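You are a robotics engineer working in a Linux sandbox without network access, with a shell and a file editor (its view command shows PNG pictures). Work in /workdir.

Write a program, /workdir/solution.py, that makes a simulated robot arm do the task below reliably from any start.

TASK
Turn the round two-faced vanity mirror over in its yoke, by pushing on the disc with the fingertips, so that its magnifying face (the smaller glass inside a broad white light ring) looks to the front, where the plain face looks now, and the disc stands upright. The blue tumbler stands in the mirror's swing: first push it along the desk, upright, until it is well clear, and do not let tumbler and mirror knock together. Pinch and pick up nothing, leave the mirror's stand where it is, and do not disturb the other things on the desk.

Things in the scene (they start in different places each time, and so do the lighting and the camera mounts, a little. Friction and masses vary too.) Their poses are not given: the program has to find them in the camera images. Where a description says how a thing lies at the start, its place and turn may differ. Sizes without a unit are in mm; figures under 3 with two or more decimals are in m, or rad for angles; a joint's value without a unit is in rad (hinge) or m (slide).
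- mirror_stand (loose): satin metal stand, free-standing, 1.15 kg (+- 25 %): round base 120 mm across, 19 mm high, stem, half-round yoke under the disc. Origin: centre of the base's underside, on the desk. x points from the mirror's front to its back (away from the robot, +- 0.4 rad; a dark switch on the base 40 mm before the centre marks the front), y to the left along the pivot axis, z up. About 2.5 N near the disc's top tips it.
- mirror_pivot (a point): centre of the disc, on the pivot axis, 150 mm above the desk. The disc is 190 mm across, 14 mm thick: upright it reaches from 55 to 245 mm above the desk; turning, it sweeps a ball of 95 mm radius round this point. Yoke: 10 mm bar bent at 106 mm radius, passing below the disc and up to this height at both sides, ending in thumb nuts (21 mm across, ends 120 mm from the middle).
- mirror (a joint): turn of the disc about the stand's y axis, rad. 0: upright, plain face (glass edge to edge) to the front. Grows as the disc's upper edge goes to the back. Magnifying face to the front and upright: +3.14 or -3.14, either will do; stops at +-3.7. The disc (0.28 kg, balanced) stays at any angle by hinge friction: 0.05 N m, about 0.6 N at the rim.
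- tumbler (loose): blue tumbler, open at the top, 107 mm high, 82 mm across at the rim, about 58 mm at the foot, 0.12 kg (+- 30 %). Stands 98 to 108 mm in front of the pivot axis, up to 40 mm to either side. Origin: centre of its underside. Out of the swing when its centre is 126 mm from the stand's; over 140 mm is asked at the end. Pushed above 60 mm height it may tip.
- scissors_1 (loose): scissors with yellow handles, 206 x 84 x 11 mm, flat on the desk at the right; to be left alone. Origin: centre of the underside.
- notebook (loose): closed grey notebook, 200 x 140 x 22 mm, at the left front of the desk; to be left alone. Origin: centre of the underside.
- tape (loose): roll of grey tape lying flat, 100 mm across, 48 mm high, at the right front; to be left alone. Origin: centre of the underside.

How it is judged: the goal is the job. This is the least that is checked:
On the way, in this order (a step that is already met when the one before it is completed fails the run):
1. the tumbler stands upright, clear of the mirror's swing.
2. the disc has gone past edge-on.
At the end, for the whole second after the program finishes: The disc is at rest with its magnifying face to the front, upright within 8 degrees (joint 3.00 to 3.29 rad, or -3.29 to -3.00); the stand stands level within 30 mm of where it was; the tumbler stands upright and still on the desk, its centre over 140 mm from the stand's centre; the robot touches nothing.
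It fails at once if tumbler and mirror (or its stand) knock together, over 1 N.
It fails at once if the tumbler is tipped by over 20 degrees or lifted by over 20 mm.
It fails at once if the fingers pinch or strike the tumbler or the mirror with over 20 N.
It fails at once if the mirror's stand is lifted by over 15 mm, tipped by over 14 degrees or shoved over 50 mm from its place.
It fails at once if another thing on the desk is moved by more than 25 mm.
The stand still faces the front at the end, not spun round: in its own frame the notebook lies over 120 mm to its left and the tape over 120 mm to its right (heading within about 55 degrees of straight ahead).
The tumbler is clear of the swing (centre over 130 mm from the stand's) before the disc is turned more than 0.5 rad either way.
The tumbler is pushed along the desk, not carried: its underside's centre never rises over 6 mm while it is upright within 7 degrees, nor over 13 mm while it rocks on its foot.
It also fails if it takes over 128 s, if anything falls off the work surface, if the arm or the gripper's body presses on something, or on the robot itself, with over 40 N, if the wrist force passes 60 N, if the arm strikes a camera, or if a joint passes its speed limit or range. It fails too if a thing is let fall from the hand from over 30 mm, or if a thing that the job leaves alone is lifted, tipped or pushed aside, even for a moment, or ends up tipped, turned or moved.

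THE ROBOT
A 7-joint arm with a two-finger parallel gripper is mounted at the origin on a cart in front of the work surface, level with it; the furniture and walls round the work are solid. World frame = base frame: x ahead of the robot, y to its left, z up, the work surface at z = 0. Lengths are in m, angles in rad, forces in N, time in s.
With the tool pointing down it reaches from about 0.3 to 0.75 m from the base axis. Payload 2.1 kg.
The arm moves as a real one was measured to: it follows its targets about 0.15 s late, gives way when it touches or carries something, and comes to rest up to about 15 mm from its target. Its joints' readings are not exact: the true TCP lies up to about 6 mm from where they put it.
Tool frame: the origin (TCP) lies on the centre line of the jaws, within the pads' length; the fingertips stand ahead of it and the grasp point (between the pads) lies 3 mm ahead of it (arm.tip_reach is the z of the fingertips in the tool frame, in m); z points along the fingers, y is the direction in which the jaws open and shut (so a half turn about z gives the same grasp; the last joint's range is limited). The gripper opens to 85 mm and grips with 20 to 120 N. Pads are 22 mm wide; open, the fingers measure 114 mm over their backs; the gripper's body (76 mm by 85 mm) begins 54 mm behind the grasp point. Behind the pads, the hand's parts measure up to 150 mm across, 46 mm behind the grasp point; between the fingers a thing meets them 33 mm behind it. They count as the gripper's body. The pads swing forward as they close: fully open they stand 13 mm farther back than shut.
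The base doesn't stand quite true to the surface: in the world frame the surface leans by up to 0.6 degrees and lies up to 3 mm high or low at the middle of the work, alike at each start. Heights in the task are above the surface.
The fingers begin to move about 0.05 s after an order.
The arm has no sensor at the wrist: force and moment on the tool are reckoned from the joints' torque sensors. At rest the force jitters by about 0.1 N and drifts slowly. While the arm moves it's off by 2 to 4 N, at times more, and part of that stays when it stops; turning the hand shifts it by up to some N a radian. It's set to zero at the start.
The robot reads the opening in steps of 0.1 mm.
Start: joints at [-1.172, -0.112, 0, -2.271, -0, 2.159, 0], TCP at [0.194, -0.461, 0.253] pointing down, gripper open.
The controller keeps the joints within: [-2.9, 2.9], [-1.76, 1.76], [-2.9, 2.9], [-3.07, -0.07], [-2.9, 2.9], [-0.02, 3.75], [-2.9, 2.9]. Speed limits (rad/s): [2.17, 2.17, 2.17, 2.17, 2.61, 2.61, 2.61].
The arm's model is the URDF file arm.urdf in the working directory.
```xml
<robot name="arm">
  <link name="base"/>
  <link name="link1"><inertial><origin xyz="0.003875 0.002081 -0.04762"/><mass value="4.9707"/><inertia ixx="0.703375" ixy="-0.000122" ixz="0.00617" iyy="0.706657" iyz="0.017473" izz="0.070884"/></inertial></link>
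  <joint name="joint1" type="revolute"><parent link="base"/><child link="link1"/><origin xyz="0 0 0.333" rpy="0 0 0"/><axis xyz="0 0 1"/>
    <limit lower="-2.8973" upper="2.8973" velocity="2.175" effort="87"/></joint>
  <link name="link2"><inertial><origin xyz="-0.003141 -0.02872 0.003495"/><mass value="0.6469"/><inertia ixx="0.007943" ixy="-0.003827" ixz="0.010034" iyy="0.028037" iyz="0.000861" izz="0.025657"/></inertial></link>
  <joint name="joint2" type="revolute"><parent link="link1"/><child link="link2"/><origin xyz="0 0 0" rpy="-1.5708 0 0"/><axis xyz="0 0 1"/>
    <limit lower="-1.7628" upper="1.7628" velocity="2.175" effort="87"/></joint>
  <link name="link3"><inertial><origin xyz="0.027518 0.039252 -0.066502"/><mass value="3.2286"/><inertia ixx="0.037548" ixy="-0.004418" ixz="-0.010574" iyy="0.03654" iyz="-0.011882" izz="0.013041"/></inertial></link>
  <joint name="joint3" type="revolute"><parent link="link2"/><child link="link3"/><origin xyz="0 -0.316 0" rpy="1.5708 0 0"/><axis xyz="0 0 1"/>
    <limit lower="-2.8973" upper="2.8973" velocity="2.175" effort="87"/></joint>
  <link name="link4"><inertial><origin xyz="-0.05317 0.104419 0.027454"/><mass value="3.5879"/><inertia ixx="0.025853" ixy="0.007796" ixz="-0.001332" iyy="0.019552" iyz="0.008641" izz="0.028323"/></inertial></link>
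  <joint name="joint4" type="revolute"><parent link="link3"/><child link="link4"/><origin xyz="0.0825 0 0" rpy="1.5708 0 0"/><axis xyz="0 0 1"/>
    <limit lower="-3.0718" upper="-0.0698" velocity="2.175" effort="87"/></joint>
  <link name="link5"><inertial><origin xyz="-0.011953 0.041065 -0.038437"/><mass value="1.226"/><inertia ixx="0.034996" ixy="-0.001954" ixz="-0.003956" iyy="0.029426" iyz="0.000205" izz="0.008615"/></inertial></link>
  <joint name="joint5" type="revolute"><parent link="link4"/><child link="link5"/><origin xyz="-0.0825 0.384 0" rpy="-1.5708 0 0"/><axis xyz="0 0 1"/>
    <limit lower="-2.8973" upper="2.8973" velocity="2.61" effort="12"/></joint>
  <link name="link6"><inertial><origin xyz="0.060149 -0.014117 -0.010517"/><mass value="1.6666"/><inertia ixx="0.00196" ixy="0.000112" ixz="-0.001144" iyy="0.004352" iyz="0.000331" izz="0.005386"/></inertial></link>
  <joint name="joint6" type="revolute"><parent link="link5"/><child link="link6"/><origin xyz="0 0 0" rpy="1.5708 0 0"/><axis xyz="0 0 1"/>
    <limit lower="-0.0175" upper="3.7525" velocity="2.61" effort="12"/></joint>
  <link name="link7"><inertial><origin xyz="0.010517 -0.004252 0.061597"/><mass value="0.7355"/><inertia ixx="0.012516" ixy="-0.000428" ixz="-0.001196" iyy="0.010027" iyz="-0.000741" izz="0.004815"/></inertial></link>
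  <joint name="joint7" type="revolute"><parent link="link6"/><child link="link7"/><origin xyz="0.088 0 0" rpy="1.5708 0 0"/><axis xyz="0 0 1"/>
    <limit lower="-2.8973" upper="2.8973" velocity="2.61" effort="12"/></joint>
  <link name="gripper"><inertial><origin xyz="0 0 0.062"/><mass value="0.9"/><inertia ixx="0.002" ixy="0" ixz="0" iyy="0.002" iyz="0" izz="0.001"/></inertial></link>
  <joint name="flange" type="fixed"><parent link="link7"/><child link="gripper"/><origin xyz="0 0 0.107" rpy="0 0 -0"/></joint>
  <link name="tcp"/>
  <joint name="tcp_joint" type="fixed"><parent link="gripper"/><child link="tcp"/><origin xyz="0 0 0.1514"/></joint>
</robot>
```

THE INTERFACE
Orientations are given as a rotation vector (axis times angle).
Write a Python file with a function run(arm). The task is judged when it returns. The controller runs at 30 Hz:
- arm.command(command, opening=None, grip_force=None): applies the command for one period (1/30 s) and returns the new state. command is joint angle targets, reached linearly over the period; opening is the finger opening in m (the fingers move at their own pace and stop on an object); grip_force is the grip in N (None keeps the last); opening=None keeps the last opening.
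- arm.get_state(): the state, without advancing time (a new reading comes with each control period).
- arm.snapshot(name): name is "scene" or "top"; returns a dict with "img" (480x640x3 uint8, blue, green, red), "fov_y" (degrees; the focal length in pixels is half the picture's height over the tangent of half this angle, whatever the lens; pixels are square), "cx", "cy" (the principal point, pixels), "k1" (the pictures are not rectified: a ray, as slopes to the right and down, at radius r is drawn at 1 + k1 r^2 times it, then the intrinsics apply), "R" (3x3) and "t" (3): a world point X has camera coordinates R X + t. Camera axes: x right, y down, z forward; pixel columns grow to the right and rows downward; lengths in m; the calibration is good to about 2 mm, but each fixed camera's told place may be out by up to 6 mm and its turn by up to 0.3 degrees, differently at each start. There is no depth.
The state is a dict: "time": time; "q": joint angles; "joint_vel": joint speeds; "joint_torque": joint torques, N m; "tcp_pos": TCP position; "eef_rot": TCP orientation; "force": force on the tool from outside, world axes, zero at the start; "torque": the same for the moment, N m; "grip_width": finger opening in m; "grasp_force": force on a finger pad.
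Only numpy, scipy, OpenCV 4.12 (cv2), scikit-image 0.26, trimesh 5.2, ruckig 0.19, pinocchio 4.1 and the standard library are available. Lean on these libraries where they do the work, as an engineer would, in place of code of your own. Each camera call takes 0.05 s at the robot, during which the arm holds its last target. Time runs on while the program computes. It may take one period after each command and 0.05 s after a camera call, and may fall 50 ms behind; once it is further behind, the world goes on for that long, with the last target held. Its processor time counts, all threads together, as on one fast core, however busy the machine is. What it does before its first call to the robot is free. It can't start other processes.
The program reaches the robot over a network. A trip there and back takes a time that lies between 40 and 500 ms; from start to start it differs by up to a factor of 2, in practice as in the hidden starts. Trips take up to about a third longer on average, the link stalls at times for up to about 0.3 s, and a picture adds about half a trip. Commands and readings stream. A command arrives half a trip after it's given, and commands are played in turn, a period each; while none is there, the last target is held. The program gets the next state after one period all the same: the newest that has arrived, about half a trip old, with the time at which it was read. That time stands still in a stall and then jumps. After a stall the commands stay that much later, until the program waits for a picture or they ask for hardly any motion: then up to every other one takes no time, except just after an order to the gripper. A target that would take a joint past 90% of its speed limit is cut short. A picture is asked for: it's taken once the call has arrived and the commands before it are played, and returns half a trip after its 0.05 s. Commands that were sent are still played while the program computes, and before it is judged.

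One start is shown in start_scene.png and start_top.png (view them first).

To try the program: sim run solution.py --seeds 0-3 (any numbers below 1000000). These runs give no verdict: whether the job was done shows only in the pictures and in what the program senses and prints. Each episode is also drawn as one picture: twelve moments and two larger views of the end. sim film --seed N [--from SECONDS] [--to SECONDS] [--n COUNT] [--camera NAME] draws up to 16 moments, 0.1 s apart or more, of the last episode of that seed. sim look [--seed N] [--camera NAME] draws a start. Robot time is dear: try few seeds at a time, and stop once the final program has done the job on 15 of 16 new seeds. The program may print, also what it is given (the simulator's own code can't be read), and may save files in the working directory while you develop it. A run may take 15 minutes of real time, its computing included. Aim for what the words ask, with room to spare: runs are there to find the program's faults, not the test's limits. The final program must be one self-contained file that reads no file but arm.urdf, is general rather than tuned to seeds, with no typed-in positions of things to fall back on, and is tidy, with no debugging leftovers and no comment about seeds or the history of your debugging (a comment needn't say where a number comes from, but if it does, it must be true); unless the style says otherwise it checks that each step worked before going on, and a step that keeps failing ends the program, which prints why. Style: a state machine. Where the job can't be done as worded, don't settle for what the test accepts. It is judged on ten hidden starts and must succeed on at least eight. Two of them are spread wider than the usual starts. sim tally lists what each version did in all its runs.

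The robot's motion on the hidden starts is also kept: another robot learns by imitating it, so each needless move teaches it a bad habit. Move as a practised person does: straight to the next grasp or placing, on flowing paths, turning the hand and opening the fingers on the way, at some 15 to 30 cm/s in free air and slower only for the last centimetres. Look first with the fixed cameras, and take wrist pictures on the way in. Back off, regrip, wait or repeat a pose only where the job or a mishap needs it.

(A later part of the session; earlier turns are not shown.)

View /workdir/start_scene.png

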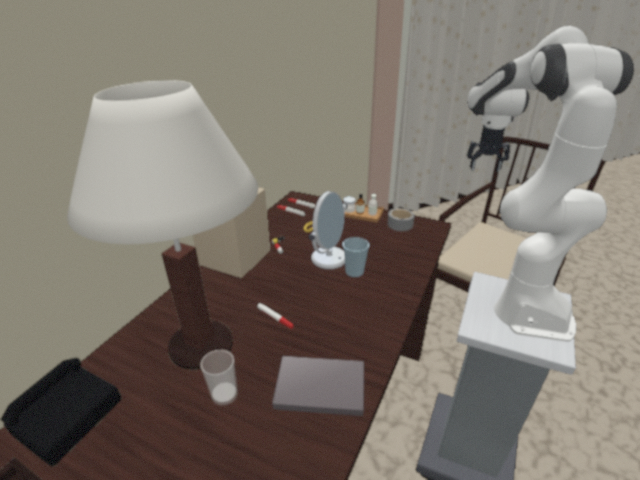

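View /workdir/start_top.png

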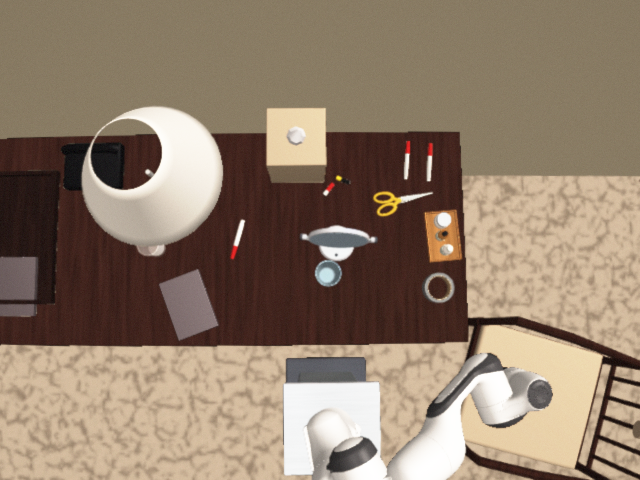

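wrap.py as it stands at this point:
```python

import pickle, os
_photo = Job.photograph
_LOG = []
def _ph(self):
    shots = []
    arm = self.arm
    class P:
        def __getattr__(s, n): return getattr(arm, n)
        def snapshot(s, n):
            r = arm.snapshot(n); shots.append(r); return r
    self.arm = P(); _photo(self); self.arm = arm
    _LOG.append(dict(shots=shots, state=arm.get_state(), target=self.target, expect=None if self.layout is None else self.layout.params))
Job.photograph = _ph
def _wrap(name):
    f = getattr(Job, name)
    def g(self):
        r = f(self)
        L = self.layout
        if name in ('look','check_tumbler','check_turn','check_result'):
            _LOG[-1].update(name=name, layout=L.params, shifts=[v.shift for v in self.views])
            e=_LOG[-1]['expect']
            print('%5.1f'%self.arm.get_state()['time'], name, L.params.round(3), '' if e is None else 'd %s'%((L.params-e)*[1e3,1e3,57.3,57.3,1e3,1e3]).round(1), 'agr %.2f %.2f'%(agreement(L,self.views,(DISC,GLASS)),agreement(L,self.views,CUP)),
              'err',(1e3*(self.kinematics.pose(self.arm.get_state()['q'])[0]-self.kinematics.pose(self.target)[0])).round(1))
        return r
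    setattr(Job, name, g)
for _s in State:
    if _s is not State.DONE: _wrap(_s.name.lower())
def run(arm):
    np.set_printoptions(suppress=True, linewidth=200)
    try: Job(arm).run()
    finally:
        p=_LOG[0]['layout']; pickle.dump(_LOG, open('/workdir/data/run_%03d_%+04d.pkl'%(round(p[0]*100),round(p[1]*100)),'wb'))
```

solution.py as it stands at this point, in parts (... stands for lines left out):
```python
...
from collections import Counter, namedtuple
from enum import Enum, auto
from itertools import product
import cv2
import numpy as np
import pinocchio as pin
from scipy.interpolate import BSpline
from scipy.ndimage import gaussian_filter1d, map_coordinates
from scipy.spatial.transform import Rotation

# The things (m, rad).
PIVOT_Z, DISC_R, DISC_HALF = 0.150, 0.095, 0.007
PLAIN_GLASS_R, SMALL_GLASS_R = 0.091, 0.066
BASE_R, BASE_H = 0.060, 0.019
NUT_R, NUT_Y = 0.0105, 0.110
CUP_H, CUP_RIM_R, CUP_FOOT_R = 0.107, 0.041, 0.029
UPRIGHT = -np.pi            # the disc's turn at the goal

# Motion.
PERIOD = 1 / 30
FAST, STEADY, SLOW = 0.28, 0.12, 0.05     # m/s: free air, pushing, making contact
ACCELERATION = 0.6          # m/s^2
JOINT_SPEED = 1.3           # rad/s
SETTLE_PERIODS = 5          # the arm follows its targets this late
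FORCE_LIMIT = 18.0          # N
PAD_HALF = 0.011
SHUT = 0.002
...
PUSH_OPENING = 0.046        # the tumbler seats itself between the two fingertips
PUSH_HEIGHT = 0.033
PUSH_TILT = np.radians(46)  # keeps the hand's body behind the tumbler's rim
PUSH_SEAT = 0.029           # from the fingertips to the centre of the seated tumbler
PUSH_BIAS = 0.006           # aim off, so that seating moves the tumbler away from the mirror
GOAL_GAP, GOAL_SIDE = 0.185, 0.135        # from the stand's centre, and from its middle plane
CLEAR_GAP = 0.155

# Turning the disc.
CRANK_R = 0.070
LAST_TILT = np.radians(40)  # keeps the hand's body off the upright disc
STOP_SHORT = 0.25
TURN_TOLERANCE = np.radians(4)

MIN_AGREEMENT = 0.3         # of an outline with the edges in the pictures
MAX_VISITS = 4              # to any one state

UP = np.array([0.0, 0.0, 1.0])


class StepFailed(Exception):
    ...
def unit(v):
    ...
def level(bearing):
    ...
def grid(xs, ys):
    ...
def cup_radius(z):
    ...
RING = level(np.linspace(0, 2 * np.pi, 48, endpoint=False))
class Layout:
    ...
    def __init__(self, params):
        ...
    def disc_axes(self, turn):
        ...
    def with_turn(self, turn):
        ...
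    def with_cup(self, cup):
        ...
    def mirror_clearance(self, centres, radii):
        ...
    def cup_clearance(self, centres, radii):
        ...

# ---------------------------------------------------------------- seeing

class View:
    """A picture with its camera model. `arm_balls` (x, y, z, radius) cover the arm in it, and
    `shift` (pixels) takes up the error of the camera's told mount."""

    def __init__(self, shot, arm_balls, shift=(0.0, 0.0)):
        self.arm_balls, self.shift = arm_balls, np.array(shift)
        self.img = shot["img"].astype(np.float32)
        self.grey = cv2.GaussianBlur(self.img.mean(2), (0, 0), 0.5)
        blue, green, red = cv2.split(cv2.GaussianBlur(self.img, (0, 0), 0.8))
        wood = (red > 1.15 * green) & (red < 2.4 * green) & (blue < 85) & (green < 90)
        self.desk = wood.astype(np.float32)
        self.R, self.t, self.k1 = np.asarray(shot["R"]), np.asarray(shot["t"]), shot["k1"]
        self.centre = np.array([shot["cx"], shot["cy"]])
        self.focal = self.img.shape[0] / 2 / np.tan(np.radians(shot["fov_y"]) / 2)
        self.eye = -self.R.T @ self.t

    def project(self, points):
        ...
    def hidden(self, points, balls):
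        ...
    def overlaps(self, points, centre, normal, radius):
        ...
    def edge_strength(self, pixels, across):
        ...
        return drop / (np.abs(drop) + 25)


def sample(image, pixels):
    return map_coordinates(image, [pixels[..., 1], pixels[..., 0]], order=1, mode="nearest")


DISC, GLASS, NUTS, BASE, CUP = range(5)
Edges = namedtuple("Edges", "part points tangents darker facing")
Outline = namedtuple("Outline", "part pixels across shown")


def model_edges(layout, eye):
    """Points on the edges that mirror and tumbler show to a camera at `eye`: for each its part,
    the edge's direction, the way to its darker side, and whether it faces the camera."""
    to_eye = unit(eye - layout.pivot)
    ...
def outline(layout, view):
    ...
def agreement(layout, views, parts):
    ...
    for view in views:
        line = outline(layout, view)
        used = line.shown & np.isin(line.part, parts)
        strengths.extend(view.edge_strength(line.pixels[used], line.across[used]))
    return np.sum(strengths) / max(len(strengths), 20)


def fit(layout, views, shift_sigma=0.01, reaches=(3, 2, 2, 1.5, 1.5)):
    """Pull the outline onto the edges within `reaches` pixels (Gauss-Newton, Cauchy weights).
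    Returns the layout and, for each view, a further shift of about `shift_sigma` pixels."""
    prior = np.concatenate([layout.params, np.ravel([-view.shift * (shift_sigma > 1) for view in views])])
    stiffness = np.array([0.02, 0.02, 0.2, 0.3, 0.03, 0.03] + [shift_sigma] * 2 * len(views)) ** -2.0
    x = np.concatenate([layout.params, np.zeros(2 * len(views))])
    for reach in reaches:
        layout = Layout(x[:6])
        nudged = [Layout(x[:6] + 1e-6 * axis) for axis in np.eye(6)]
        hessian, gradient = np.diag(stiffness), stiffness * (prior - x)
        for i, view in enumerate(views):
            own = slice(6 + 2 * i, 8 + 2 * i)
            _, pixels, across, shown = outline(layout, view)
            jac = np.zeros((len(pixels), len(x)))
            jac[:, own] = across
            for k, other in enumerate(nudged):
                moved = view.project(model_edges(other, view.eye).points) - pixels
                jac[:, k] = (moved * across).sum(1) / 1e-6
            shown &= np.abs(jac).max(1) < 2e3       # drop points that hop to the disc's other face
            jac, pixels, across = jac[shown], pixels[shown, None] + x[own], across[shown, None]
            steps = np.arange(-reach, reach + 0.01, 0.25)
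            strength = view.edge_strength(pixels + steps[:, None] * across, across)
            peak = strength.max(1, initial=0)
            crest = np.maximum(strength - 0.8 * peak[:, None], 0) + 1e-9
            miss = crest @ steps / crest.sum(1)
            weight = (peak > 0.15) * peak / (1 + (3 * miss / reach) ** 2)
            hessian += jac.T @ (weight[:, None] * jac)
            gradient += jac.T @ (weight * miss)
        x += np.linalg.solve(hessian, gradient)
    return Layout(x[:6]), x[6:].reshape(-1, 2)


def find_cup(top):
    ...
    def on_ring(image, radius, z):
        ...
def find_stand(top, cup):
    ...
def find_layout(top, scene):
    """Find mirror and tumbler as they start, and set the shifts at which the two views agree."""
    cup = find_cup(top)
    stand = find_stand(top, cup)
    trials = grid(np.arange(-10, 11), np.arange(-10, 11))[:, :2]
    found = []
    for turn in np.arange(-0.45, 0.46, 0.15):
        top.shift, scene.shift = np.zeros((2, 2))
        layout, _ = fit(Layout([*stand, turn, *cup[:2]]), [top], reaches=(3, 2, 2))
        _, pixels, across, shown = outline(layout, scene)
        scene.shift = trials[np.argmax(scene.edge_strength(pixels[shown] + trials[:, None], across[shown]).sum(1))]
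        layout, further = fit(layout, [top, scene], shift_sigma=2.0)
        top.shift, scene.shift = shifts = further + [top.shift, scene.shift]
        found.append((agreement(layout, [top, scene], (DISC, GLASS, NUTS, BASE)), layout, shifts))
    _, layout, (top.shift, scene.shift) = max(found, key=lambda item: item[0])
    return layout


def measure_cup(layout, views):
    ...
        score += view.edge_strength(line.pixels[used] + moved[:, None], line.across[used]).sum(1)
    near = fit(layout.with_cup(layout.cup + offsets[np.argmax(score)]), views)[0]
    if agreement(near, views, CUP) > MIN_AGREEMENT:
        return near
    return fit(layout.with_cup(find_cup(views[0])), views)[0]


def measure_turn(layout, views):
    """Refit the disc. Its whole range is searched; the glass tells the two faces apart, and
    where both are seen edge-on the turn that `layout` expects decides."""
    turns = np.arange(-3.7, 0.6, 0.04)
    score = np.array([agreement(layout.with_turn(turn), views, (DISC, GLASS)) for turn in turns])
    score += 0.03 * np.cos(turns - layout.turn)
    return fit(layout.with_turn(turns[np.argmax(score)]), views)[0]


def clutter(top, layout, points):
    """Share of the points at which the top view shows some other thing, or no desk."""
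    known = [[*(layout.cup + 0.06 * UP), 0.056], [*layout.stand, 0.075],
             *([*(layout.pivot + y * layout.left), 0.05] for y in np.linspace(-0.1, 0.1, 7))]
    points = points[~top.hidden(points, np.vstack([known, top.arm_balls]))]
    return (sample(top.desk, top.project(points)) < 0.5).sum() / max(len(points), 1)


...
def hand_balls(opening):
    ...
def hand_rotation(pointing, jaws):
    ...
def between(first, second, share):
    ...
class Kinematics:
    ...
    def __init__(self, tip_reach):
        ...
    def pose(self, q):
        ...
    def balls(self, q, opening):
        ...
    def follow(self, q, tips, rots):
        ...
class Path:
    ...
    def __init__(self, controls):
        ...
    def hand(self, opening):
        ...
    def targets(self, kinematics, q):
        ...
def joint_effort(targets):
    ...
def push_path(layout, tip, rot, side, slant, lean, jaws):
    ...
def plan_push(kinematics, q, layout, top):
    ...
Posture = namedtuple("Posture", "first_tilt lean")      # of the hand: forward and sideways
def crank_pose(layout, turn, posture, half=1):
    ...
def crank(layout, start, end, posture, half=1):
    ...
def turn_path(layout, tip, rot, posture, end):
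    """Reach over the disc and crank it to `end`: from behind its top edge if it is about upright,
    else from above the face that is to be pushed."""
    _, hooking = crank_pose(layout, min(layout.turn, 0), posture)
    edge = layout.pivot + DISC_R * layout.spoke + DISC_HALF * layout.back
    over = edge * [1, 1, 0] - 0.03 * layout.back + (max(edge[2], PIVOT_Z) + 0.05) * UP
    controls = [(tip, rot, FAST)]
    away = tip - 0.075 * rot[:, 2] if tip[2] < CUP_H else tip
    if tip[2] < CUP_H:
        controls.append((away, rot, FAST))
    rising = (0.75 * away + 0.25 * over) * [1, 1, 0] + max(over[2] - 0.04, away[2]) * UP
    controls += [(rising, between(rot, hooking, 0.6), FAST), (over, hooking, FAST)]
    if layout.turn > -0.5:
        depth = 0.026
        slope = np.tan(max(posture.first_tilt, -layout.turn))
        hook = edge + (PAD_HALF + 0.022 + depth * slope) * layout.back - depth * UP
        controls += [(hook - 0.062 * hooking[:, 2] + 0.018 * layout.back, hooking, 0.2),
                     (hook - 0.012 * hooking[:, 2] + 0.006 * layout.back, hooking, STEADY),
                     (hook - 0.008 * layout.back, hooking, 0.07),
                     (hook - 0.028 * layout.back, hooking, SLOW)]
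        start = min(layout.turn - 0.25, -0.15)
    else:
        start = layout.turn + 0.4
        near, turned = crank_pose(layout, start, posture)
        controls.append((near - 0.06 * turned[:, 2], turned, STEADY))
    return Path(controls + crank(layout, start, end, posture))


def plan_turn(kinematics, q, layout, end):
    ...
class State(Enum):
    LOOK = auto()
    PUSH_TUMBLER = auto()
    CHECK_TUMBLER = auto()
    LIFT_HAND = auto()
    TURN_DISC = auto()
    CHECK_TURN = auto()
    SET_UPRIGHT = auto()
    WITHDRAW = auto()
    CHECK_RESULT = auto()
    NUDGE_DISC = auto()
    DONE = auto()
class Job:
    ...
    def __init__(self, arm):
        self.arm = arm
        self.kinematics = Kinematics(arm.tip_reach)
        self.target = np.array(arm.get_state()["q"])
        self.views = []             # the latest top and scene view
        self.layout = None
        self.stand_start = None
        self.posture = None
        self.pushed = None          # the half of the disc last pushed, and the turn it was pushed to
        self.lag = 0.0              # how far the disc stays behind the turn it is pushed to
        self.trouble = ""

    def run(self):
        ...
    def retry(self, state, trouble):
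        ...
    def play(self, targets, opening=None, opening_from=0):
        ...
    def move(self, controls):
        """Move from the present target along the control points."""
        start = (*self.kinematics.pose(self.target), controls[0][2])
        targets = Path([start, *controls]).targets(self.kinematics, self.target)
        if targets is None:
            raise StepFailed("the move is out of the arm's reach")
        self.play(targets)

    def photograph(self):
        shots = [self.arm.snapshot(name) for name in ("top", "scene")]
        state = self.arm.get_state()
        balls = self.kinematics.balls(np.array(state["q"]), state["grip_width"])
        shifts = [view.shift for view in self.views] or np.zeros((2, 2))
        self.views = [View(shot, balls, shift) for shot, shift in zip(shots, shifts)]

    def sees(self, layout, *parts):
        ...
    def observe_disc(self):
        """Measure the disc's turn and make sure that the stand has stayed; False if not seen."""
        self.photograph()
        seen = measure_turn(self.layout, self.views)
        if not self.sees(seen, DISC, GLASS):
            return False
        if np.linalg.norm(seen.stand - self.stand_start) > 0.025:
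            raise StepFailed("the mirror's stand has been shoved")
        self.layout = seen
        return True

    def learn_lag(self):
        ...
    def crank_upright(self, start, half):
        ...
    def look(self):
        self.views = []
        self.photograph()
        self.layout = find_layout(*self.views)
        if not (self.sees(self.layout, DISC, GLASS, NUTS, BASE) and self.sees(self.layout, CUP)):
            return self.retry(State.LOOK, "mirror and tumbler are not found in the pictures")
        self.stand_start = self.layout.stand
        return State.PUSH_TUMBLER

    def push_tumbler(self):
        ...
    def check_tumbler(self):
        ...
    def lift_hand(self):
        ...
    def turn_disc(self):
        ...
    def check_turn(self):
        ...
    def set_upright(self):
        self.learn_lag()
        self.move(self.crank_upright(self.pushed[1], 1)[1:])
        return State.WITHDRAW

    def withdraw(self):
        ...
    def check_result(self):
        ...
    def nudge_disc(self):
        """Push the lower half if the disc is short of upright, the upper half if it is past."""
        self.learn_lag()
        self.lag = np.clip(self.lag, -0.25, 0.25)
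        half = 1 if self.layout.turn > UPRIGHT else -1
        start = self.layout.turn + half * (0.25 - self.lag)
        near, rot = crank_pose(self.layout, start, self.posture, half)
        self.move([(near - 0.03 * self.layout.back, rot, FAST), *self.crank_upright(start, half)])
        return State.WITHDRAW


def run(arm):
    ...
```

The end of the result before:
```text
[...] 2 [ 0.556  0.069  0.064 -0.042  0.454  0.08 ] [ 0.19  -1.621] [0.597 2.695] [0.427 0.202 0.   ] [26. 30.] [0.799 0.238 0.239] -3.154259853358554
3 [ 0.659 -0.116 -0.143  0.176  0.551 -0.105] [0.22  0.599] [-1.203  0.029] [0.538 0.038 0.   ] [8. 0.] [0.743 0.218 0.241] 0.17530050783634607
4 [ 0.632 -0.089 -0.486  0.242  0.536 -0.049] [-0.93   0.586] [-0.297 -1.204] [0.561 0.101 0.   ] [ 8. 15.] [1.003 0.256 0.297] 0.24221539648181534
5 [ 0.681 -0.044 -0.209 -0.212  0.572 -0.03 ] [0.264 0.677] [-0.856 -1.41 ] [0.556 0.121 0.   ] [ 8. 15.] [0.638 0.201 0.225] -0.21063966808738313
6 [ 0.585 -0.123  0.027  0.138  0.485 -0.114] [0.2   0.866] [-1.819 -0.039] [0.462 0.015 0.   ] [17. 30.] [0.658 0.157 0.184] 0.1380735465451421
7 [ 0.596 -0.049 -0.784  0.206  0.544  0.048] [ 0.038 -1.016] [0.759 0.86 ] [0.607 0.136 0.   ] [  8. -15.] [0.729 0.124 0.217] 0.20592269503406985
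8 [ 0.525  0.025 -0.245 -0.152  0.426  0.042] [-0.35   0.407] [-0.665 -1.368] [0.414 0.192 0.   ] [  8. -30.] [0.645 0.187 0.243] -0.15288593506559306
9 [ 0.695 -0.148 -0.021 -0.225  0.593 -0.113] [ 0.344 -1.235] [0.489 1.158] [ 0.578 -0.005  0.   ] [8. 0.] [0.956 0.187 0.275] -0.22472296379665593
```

```bash
cd /workdir; cat solution.py wrap.py > dev.py; sim run dev.py --seeds 0-1
```

```text
seed 0: ran (19.35 s, 1.32 s of it while the program computed)
  peaks (forces smoothed over 0.04 s; joint_speed as a share of its limit): {'wrist_N': 1.82, 'joint_speed': 0.53}
  printed:
      1.3 look [ 0.616 -0.009 -0.235  0.082  0.526  0.047]  agr 0.51 0.56 err [ 0. -0.  0.]
      7.4 check_tumbler [ 0.616 -0.008 -0.234  0.081  0.519  0.161] d [  0.1   0.3   0.1  -0.1 -15.6   4. ] agr 0.52 0.55 err [-5.8  1.4  0.8]
     14.3 check_turn [ 0.617 -0.009 -0.231 -2.734  0.519  0.161] d [ 0.7 -0.3  0.2  9.   0.4 -0.2] agr 0.49 0.59 err [-5.7 -0.5 -5.1]
     17.9 check_result [ 0.617 -0.009 -0.233 -3.096  0.519  0.161] d [-0.3  0.1 -0.1  2.6 -0.1  0.1] agr 0.46 0.59 err [ 3.1 -0.1 -0.5]
    Done: the disc is +2.6 degrees from upright, the tumbler 196 mm from the stand.
seed 1: ran (20.72 s, 1.76 s of it while the program computed)
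  peaks (forces smoothed over 0.04 s; joint_speed as a share of its limit): {'wrist_N': 1.73, 'joint_speed': 0.52}
  printed:
      1.9 look [0.562 0.228 0.932 0.061 0.503 0.14 ]  agr 0.41 0.56 err [-0. -0.  0.]
      9.4 check_tumbler [0.562 0.228 0.934 0.059 0.365 0.198] d [-0.1  0.1  0.2 -0.1 -5.6  1.9] agr 0.42 0.56 err [ 0.2 -1.5 -2.8]
     16.0 check_turn [ 0.562  0.226  0.933 -2.875  0.366  0.198] d [-0.3 -1.5 -0.1  0.9  0.5 -0.2] agr 0.49 0.60 err [-3.1 -5.  -6.3]
     19.2 check_result [ 0.562  0.227  0.937 -3.08   0.366  0.199] d [-0.1  0.4  0.2  3.5 -0.1  0.7] agr 0.44 0.50 err [ 1.   2.  -0.5]
    Done: the disc is +3.5 degrees from upright, the tumbler 198 mm from the stand.
seed 0 drawn, picture: /workdir/pics/film_14_0.png
seed 1 drawn, picture: /workdir/pics/film_14_1.png
2 run
```

View /workdir/pics/film_14_0.png

```bash
cd /workdir; cat > show.py <<'E'
from solution import *
import pickle,sys,glob
K=Kinematics(.022)
def views(e): 
    return [View(s,K.balls(e['state']['q'],e['state']['grip_width']),sh) for s,sh in zip(e['shots'],e['shifts'])]
def draw(L,vs,S=3,W=70):
    out=[]
    for v in vs:
        c=(v.project((L.pivot*0.8+L.stand*0.2)*.7+.3*(L.cup+.05*UP))).astype(int)
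        im=cv2.resize(v.img[c[1]-W:c[1]+W,c[0]-W:c[0]+W].astype(np.uint8),None,fx=S,fy=S,interpolation=cv2.INTER_CUBIC)
        _,p,a,s=outline(L,v)
        for pp in p[s]: cv2.circle(im,tuple(np.round((pp-c+W+.5)*S-.5).astype(int)),1,(0,0,255),-1)
        out.append(im)
    return np.hstack(out)
if __name__=='__main__':
    cols=[]
    for f in sys.argv[1:]:
        log=pickle.load(open(f,'rb'))
        cols.append(np.vstack([draw(Layout(e['layout']),views(e)) for e in log[1:3]+log[-1:]]))
    cv2.imwrite('t.png',np.hstack(cols))
E
python show.py data/run_*; sim film --seed 0 --from 4.2 --to 14 --n 16 --camera scene
```

View /workdir/t.png

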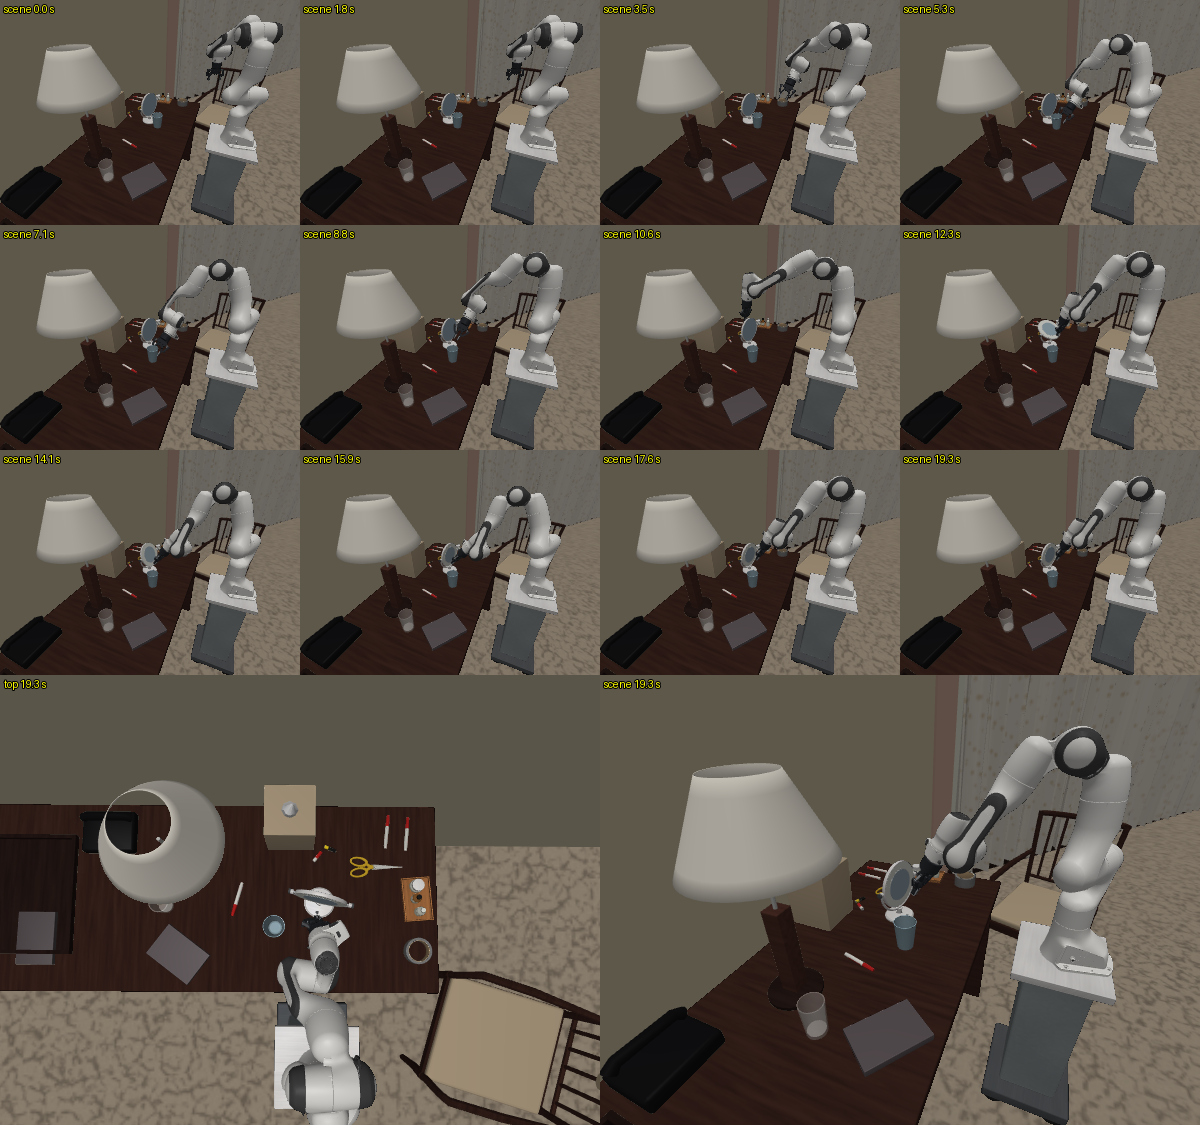

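```text
picture: /workdir/pics/part_0_0.png
```

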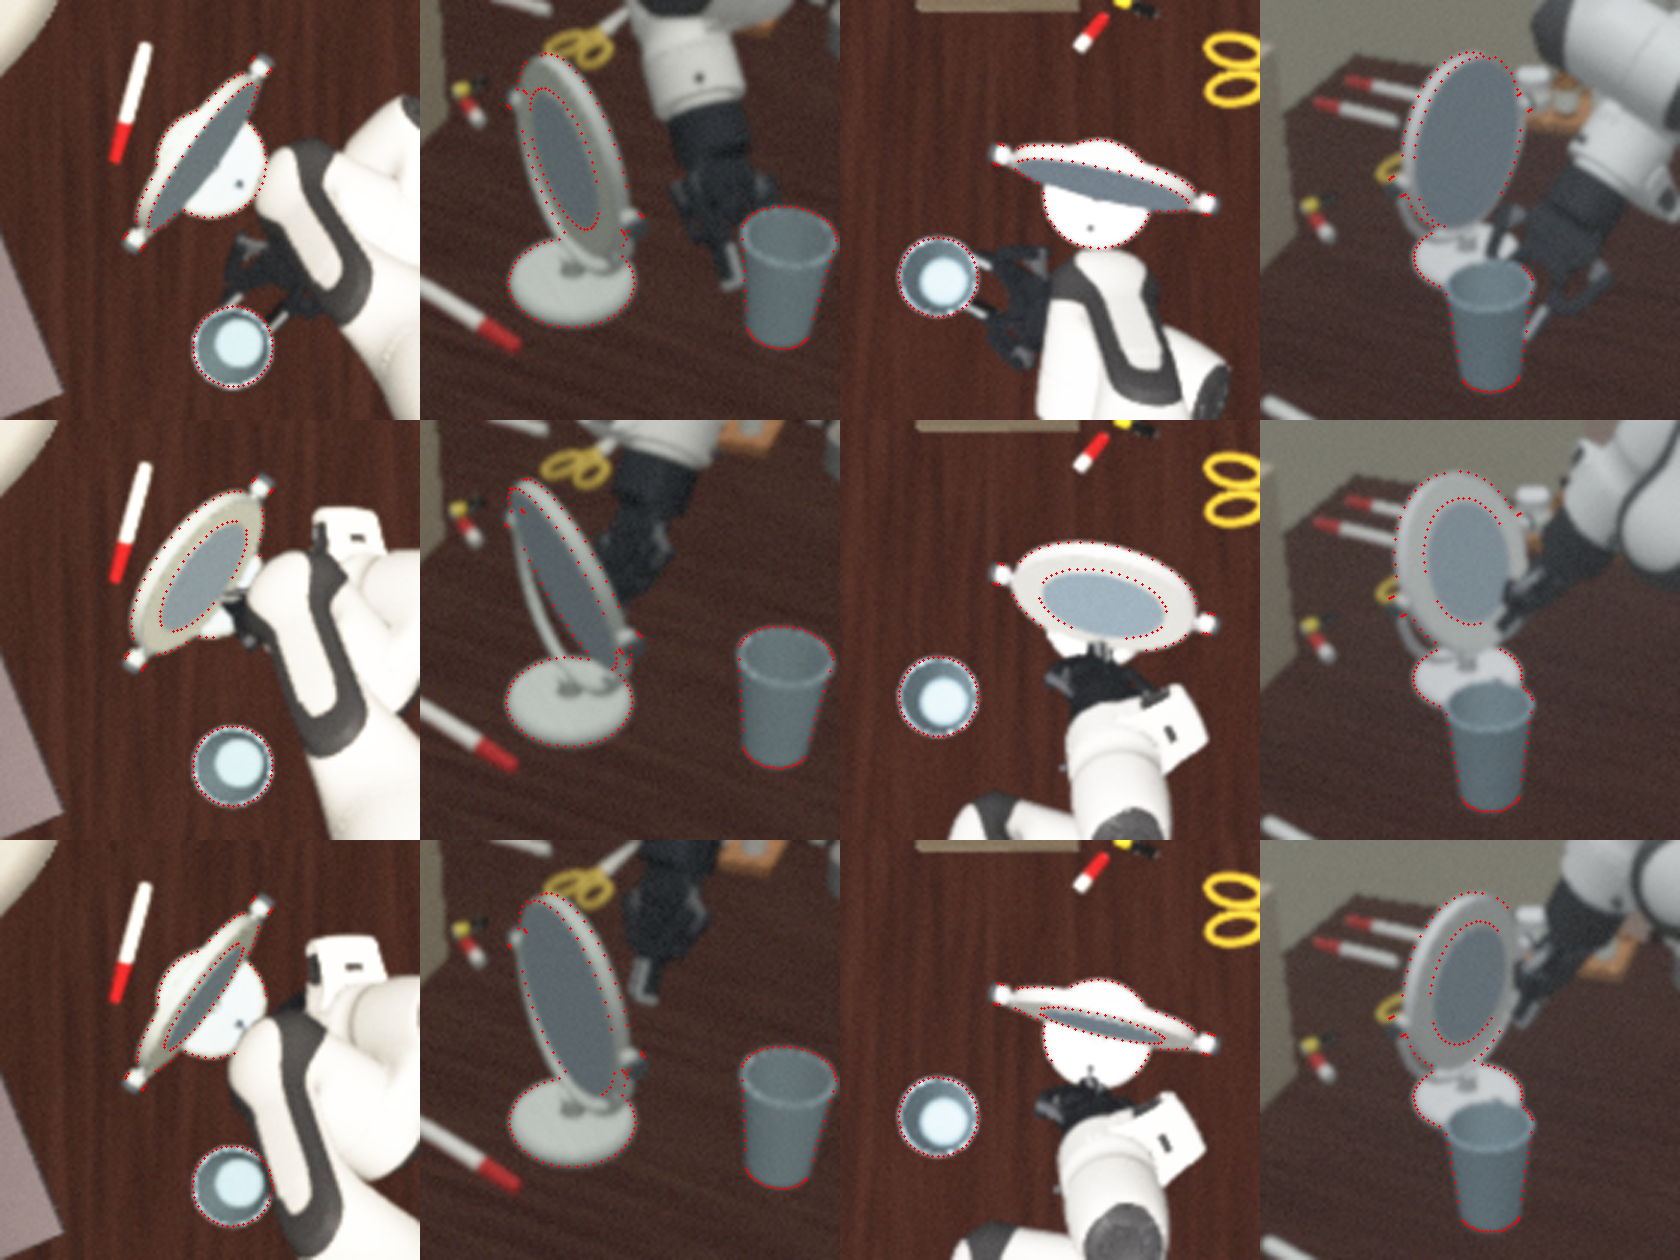

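View /workdir/pics/part_0_0.png

```bash
cd /workdir; cat > tf.py <<'E'
from show import *
import solution
np.set_printoptions(precision=3,suppress=True,linewidth=220)
q0=np.array([-1.172, -0.112, 0, -2.271, -0, 2.159, 0])
items=[]
for f in sorted(glob.glob('data/run_*')):
    for e in pickle.load(open(f,'rb')): items.append((Layout(e['layout']),views(e)))
for r in (.060,.062,.063,.064,.066):
    solution.SMALL_GLASS_R=r
    print(r,np.array([agreement(fit(L,v)[0],v,GLASS) for L,v in items if L.turn<-2]),np.degrees([fit(L,v)[0].turn+np.pi for L,v in items if L.turn<-2]))
for k in range(2,10):
    d=pickle.load(open(f'data/start{k}.pkl','rb'))
    vs=[View(d[n],K.balls(q0,.085)) for n in('top','scene')]; items.append((find_layout(*vs),vs))
for L,vs in items:
    o=[]
    for v in vs:
        op=L.normal@unit(v.eye-L.pivot); c=L.pivot+np.copysign(DISC_HALF,op)*L.normal
        rad=RING[:,:2]@[L.spoke,L.left]
        col=[]
        for r in (.03,.077):
            P=c+r*rad; P=P[~v.hidden(P,v.arm_balls)]
            col.append(np.median([sample(v.img[...,i],v.project(P)) for i in range(3)],axis=1))
        o+= [round(op,2),(col[1]-col[0]).round()]
    print(round(L.turn,2),*o)
E
python tf.py
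```

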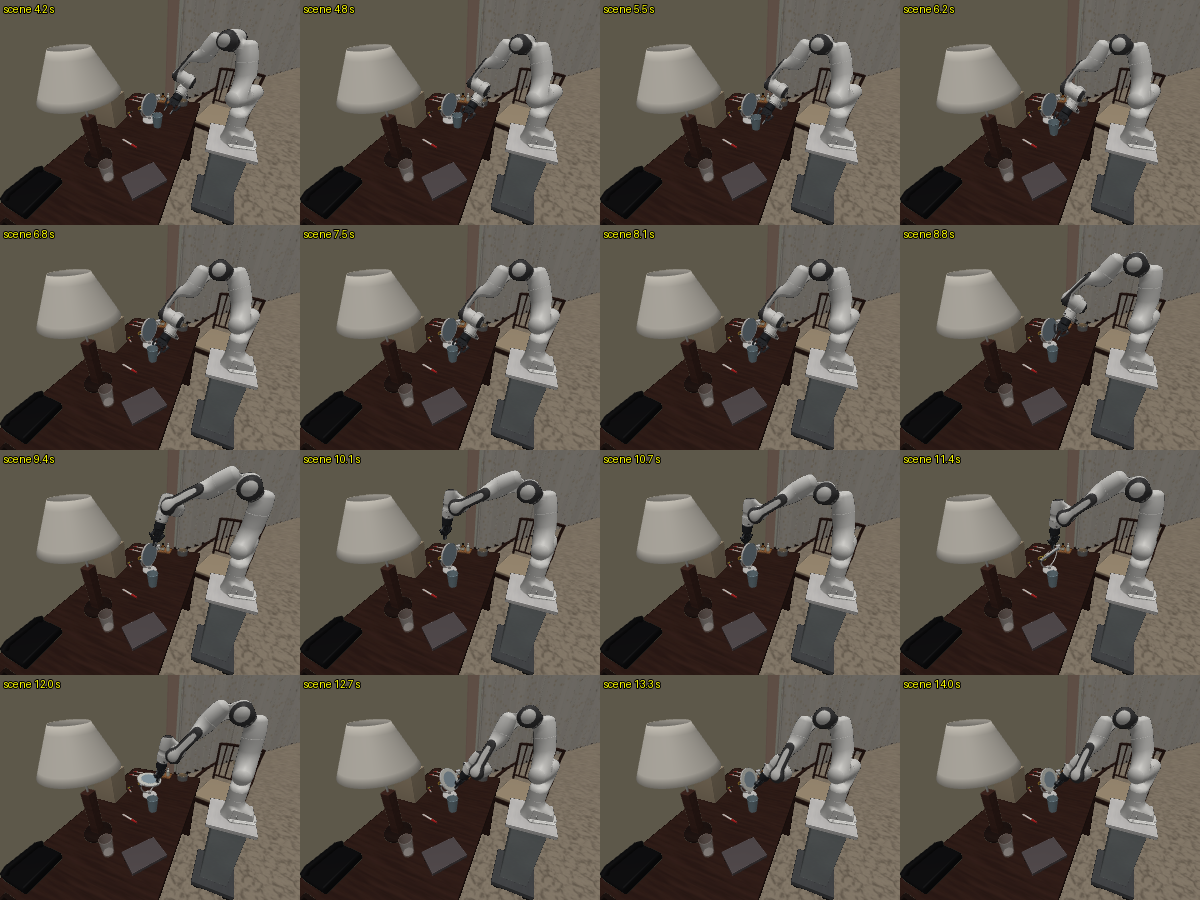

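```text
0.06 [0.379 0.45  0.412 0.457] [15.55   3.54  23.932  3.068]
0.062 [0.406 0.445 0.422 0.444] [15.484  3.576 23.734  2.915]
0.063 [0.408 0.442 0.411 0.431] [15.453  3.545 23.597  2.839]
0.064 [0.404 0.44  0.386 0.417] [15.406  3.536 23.493  2.77 ]
0.066 [0.382 0.432 0.312 0.385] [15.283  3.561 23.358  2.595]
0.06 -0.19 [ 7. 10.  9.] 0.34 [ 9. 22. 29.]
0.06 -0.19 [6. 6. 7.] 0.34 [ 9. 22. 28.]
-2.88 0.38 [16. 40. 54.] -0.21 [0. 1. 0.]
-3.08 0.19 [28. 45. 57.] -0.34 [1. 1. 1.]
0.08 -0.2 [6. 8. 8.] -0.58 [0. 0. 1.]
0.08 -0.2 [ 8.  9. 10.] -0.58 [0. 0. 0.]
-2.73 0.5 [33. 50. 68.] 0.68 [20. 31. 40.]
-3.1 0.16 [48. 63. 78.] 0.56 [18. 26. 33.]
-0.04 -0.04 [-6. -6. -4.] -0.27 [18. 19. 21.]
0.18 -0.31 [2. 2. 3.] -0.54 [ 0. -0.  0.]
0.24 -0.38 [2. 2. 1.] -0.77 [-0.  0.  0.]
-0.21 0.04 [-27. -21. -18.] -0.44 [1. 1. 2.]
0.14 -0.23 [5. 6. 6.] -0.34 [0. 1. 1.]
0.21 -0.32 [2. 3. 3.] -0.9 [0. 0. 0.]
-0.15 0.08 [40. 43. 44.] -0.41 [1. 1. 1.]
-0.22 0.05 [-25. -25. -20.] -0.29 [2. 2. 3.]
```

```bash
cd /workdir; python - <<'E'
s=open('solution.py').read()
def rep(a,b):
    global s
    assert s.count(a)==1,a
    s=s.replace(a,b)
rep("0.091, 0.066","0.091, 0.062")
rep("STOP_SHORT = 0.25\n","STOP_SHORT = 0.25\nSLACK = 0.04                # of a short push, lost to the friction in the arm's joints\n")
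rep("TURN_TOLERANCE = np.radians(4)","TURN_TOLERANCE = np.radians(4.5)")
a=s.index("def measure_turn"); b=s.index("def clutter")
s=s[:a]+'''def faces_swapped(layout, views):
    """Whether every good view of the disc shows the other face than `layout` has there. The light
    ring is brighter than the glass in the middle; the plain face is even."""
    radial = RING[:, :2] @ [layout.spoke, layout.left]
    verdicts = []
    for view in views:
        to_eye = unit(view.eye - layout.pivot)
        openness = layout.normal @ to_eye
        face = layout.pivot + np.copysign(DISC_HALF, openness) * layout.normal
        lengthwise = radial[np.abs(radial @ to_eye) < 0.45]
        middle, ring = (points[~view.hidden(points, view.arm_balls)]
                        for points in (face + 0.025 * lengthwise, face + 0.075 * lengthwise))
        if abs(openness) > 0.18 and min(len(middle), len(ring)) >= 5:
            red = view.img[..., 2]
            contrast = np.median(sample(red, view.project(ring))) - np.median(sample(red, view.project(middle)))
            verdicts.append(abs(contrast) < 6 if openness > 0 else contrast > 20)
    return bool(verdicts) and all(verdicts)


def measure_turn(layout, views):
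    """Refit the disc: its slope from its outline, and which face is which from their looks."""
    turns = layout.turn + np.arange(-np.pi / 2, np.pi / 2, 0.04)
    turn = max(turns, key=lambda turn: agreement(layout.with_turn(turn), views, (DISC, GLASS)))
    seen = fit(layout.with_turn(turn), views)[0]
    if faces_swapped(seen, views) or not -3.8 < seen.turn < 1.0:
        other = seen.turn + (np.pi if seen.turn < -np.pi / 2 else -np.pi)
        seen = fit(seen.with_turn(other), views)[0]
    return seen


'''+s[b:]
rep("PAD_HALF + 0.022 + depth","PAD_HALF + 0.027 + depth")
rep("(hook - 0.008 * layout.back, hooking, 0.07)","(hook - 0.010 * layout.back, hooking, 0.07)")
rep("(hook - 0.028 * layout.back, hooking, SLOW)","(hook - 0.032 * layout.back, hooking, SLOW)")
rep("self.views = []             # the latest top and scene view","self.views = []             # the latest pictures, the top view first\n        self.shifts = {\"top\": (0, 0), \"scene\": (0, 0)}")
rep('''    def photograph(self):
        shots = [self.arm.snapshot(name) for name in ("top", "scene")]
''','''    def photograph(self, cameras=("top", "scene")):
        shots = {name: self.arm.snapshot(name) for name in cameras}
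''')
rep('''        shifts = [view.shift for view in self.views] or np.zeros((2, 2))
        self.views = [View(shot, balls, shift) for shot, shift in zip(shots, shifts)]
''','''        self.views = [View(shot, balls, self.shifts[name]) for name, shot in shots.items()]
''')
rep("        self.views = []\n        self.photograph()","        self.photograph()")
rep("        self.stand_start = self.layout.stand\n","        self.shifts = {name: view.shift for name, view in zip(self.shifts, self.views)}\n        self.stand_start = self.layout.stand\n")
rep('''        self.photograph()
        seen = measure_cup(self.layout, self.views)
        if not self.sees(seen, CUP):
''','''        for cameras in (("top",), ("top", "scene")):
            self.photograph(cameras)
            seen = measure_cup(self.layout, self.views)
            if self.sees(seen, CUP):
                break
        else:
''')
rep("        self.learn_lag()\n        self.move(self.crank_upright","        self.learn_lag()\n        self.lag += SLACK\n        self.move(self.crank_upright")
rep("def __init__(self, shot, arm_balls, shift=(0.0, 0.0)):","def __init__(self, shot, arm_balls, shift):")
rep("np.array(shift)\n","np.array(shift, float)\n")
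rep('''def fit(layout, views, shift_sigma=0.01, reaches=(3, 2, 2, 1.5, 1.5)):
    """Pull the outline onto the edges within `reaches` pixels (Gauss-Newton, Cauchy weights).
    Returns the layout and, for each view, a further shift of about `shift_sigma` pixels."""
    prior = np.concatenate([layout.params, np.ravel([-view.shift * (shift_sigma > 1) for view in views])])
    stiffness = np.array([0.02, 0.02, 0.2, 0.3, 0.03, 0.03] + [shift_sigma] * 2 * len(views)) ** -2.0
    x = np.concatenate([layout.params, np.zeros(2 * len(views))])
''','''def fit(layout, views, free_shifts=False, reaches=(3, 2, 2, 1.5, 1.5)):
    """Pull the outline onto the edges within `reaches` pixels (Gauss-Newton, Cauchy weights).
    With `free_shifts` the views' shifts are fitted too, and kept as small as will do."""
    shifts = np.ravel([view.shift for view in views])
    x = np.concatenate([layout.params, shifts])
    prior = np.concatenate([layout.params, 0 * shifts]) if free_shifts else x.copy()
    spread = [0.02, 0.02, 0.2, 0.3, 0.03, 0.03] + [2.0 if free_shifts else 1e-3] * len(shifts)
    stiffness = np.array(spread) ** -2
''')
rep('''            own = slice(6 + 2 * i, 8 + 2 * i)
''','')
rep("jac[:, own] = across","jac[:, 6 + 2 * i:8 + 2 * i] = across")
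rep("pixels[shown, None] + x[own]","pixels[shown, None]")
rep("    return Layout(x[:6]), x[6:].reshape(-1, 2)\n","        for view, shift in zip(views, x[6:].reshape(-1, 2)):\n            view.shift = shift.copy()\n    return Layout(x[:6])\n")
rep("layout, _ = fit(","layout = fit(")
rep('''        layout, further = fit(layout, [top, scene], shift_sigma=2.0)
        top.shift, scene.shift = shifts = further + [top.shift, scene.shift]
        found.append((agreement(layout, [top, scene], (DISC, GLASS, NUTS, BASE)), layout, shifts))
    _, layout, (top.shift, scene.shift) = max(''','''        layout = fit(layout, [top, scene], free_shifts=True)
        found.append((agreement(layout, [top, scene], MIRROR), layout, top.shift, scene.shift))
    _, layout, top.shift, scene.shift = max(''')
rep("CUP = range(5)\n","CUP = range(5)\nMIRROR = (DISC, GLASS, NUTS, BASE)\n")
rep("self.sees(self.layout, DISC, GLASS, NUTS, BASE)","self.sees(self.layout, *MIRROR)")
s=s.replace("views)[0]","views)")
open('solution.py','w').write(s)
w=open('wrap.py').read()
w=w.replace("def _ph(self):","def _ph(self,*a):").replace("_photo(self);","_photo(self,*a);")
w=w.replace("        return r\n    setattr","        if name=='check_tumbler': print('      inward err %.1f'%(1e3*(L.cup-Layout(e).cup)@L.back))\n        return r\n    setattr")
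open('wrap.py','w').write(w)
E
cat > tf.py <<'E'
from show import *
np.set_printoptions(precision=3,suppress=True,linewidth=220)
q0=np.array([-1.172, -0.112, 0, -2.271, -0, 2.159, 0])
items=[]
for f in sorted(glob.glob('data/run_*')):
    for e in pickle.load(open(f,'rb')): 
        if 'layout' in e and e['name']!='check_tumbler': items.append((Layout(e['layout']),views(e)))
for k in range(2,10):
    d=pickle.load(open(f'data/start{k}.pkl','rb'))
    vs=[View(d[n],K.balls(q0,.085),(0,0)) for n in('top','scene')]; items.append((find_layout(*vs),vs))
for L,vs in items:
    print(round(L.turn,3),np.array([measure_turn(L.with_turn(t),vs).turn for t in (0,-np.pi,-2.89)]),[round(L.normal@unit(v.eye-L.pivot),2) for v in vs])
E
python tf.py; cat solution.py wrap.py > dev.py; sim run dev.py --seeds 2,4,7,8,9 || sim run dev.py --seeds 7-9
```

```text
0.061 [0.062 0.063 0.063] [np.float64(-0.19), np.float64(0.34)]
-2.875 [-2.871 -2.871 -2.871] [np.float64(0.38), np.float64(-0.21)]
-3.08 [-3.081 -3.08  -3.08 ] [np.float64(0.19), np.float64(-0.34)]
0.082 [0.082 0.082 0.082] [np.float64(-0.2), np.float64(-0.58)]
-2.734 [-2.727 -2.727 -2.727] [np.float64(0.5), np.float64(0.68)]
-3.096 [-3.091 -3.091 -3.091] [np.float64(0.16), np.float64(0.56)]
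-0.042 [-0.044 -0.044 -0.044] [np.float64(-0.04), np.float64(-0.27)]
0.176 [0.175 0.175 0.175] [np.float64(-0.31), np.float64(-0.54)]
0.242 [0.242 0.242 0.242] [np.float64(-0.38), np.float64(-0.77)]
-0.212 [-0.21 -0.21 -0.21] [np.float64(0.04), np.float64(-0.44)]
0.138 [0.138 0.138 0.138] [np.float64(-0.23), np.float64(-0.34)]
0.206 [0.206 0.206 0.206] [np.float64(-0.32), np.float64(-0.9)]
-0.152 [-0.152 -0.152 -0.152] [np.float64(0.08), np.float64(-0.41)]
-0.225 [-0.225 -0.225 -0.225] [np.float64(0.05), np.float64(-0.29)]
seed 2: ran (17.57 s, 1.54 s of it while the program computed)
  peaks (forces smoothed over 0.04 s; joint_speed as a share of its limit): {'wrist_N': 1.65, 'joint_speed': 0.49}
  printed:
      1.3 look [ 0.556  0.069  0.064 -0.042  0.454  0.08 ]  agr 0.45 0.60 err [-0.  0.  0.]
      7.0 check_tumbler [ 0.557  0.069  0.064 -0.03   0.421  0.209] d [ 0.3  0.2 -0.   0.7 -6.3  7.7] agr 0.71 0.62 err [ 0.3  2.6 -3.5]
          inward err -5.8
     13.1 check_turn [ 0.557  0.069  0.071 -2.768  0.422  0.209] d [-0.2 -0.7  0.4  7.1  0.7 -0.2] agr 0.52 0.61 err [-7.1  0.6 -4.1]
     16.2 check_result [ 0.556  0.069  0.063 -3.14   0.422  0.209] d [-0.2  0.6 -0.5  0.1  0.1 -0.2] agr 0.41 0.61 err [ 2.2  1.3 -0.9]
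    Done: the disc is +0.1 degrees from upright, the tumbler 194 mm from the stand.
seed 4: ran (18.18 s, 1.27 s of it while the program computed)
  peaks (forces smoothed over 0.04 s; joint_speed as a share of its limit): {'wrist_N': 1.86, 'joint_speed': 0.53}
  printed:
      1.2 look [ 0.632 -0.089 -0.486  0.242  0.536 -0.049]  agr 0.52 0.56 err [0. 0. 0.]
      6.9 check_tumbler [ 0.632 -0.089 -0.487  0.242  0.546  0.11 ] d [  0.1   0.1  -0.   -0.  -15.5   8.9] agr 0.71 0.61 err [-4.5  1.4  0.2]
          inward err -17.8
     13.6 check_turn [ 0.631 -0.089 -0.486 -2.732  0.545  0.106] d [-0.1 -0.1  0.   9.1 -0.6 -3.8] agr 0.55 0.55 err [-4.5  0.6 -5.3]
     16.8 check_result [ 0.631 -0.089 -0.486 -3.086  0.545  0.106] d [-0.3 -0.   0.   3.2 -0.  -0.1] agr 0.49 0.55 err [ 3.2  0.3 -0.9]
    Done: the disc is +3.2 degrees from upright, the tumbler 213 mm from the stand.
seed 7: ran (18.59 s, 1.3 s of it while the program computed)
  peaks (forces smoothed over 0.04 s; joint_speed as a share of its limit): {'wrist_N': 2.18, 'joint_speed': 0.5}
  printed:
      1.1 look [ 0.596 -0.049 -0.784  0.206  0.544  0.048]  agr 0.48 0.53 err [ 0. -0.  0.]
      6.6 check_tumbler [ 0.597 -0.049 -0.783  0.205  0.596  0.143] d [  0.2   0.1   0.1  -0.  -11.4   7.3] agr 0.72 0.63 err [-3.4  2.1 -0.1]
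          inward err -13.3
     14.1 check_turn [ 0.597 -0.049 -0.785 -2.745  0.597  0.144] d [-0.2 -0.2 -0.1  8.4  1.   0.7] agr 0.65 0.54 err [-5.4  2.2 -3.8]
     17.2 check_result [ 0.596 -0.049 -0.787 -3.134  0.597  0.144] d [-0.1 -0.  -0.1  0.4  0.   0.1] agr 0.50 0.54 err [ 4.4  0.  -2.2]
    Done: the disc is +0.4 degrees from upright, the tumbler 193 mm from the stand.
seed 8: ran (18.82 s, 1.33 s of it while the program computed)
  peaks (forces smoothed over 0.04 s; joint_speed as a share of its limit): {'wrist_N': 2.14, 'joint_speed': 0.5}
  printed:
      1.3 look [ 0.525  0.025 -0.246 -0.152  0.426  0.042]  agr 0.39 0.51 err [ 0.  0. -0.]
      7.2 check_tumbler [ 0.525  0.026 -0.246 -0.145  0.408  0.19 ] d [ 0.1  0.6 -0.   0.5 -6.4 -1.7] agr 0.75 0.64 err [-0.3  2.5 -3.4]
          inward err -5.8
     14.0 check_turn [ 0.525  0.025 -0.244 -2.766  0.407  0.192] d [-0.2 -0.9  0.1  7.2 -0.7  1.7] agr 0.52 0.45 err [-6.   1.4 -4.9]
     17.4 check_result [ 0.526  0.024 -0.245 -3.16   0.407  0.192] d [ 1.1 -0.5 -0.1 -1.  -0.2 -0.1] agr 0.39 0.46 err [ 2.1 -2.9 -1.7]
    Done: the disc is -1.0 degrees from upright, the tumbler 205 mm from the stand.
seed 9: ran (20.84 s, 1.92 s of it while the program computed)
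  peaks (forces smoothed over 0.04 s; joint_speed as a share of its limit): {'wrist_N': 1.99, 'joint_speed': 0.48}
  printed:
      1.3 look [ 0.695 -0.148 -0.021 -0.225  0.593 -0.113]  agr 0.34 0.46 err [-0.  0. -0.]
      6.5 check_tumbler [ 0.694 -0.148 -0.02  -0.235  0.575 -0.001] d [-0.4  0.3  0.1 -0.6 -3.2  4. ] agr 0.54 0.64 err [ 0.9  0.6 -4.2]
          inward err -3.3
     12.6 check_turn [ 0.694 -0.148 -0.014 -2.792  0.573 -0.001] d [-0.1 -0.4  0.3  5.7 -1.7  0. ] agr 0.45 0.56 err [-3.8  1.  -5.3]
    Going to NUDGE_DISC: the disc is +5.1 degrees from upright.
     15.8 check_result [ 0.694 -0.148 -0.015 -3.053  0.573 -0.001] d [-0.5  0.5 -0.   5.1 -0.3  0.1] agr 0.37 0.56 err [ 3.5 -0.4 -1.3]
     19.4 check_result [ 0.694 -0.148 -0.02  -3.154  0.573 -0.001] d [ 0.2 -0.2 -0.3 -0.7  0.1  0.1] agr 0.39 0.56 err [ 3.5 -0.3 -1.3]
    Done: the disc is -0.7 degrees from upright, the tumbler 191 mm from the stand.
seed 2 drawn, picture: /workdir/pics/film_19_2.png
seed 4 drawn, picture: /workdir/pics/film_19_4.png
seed 7 drawn, picture: /workdir/pics/film_19_7.png
seed 8 drawn, picture: /workdir/pics/film_19_8.png
seed 9 drawn, picture: /workdir/pics/film_19_9.png
5 run
```

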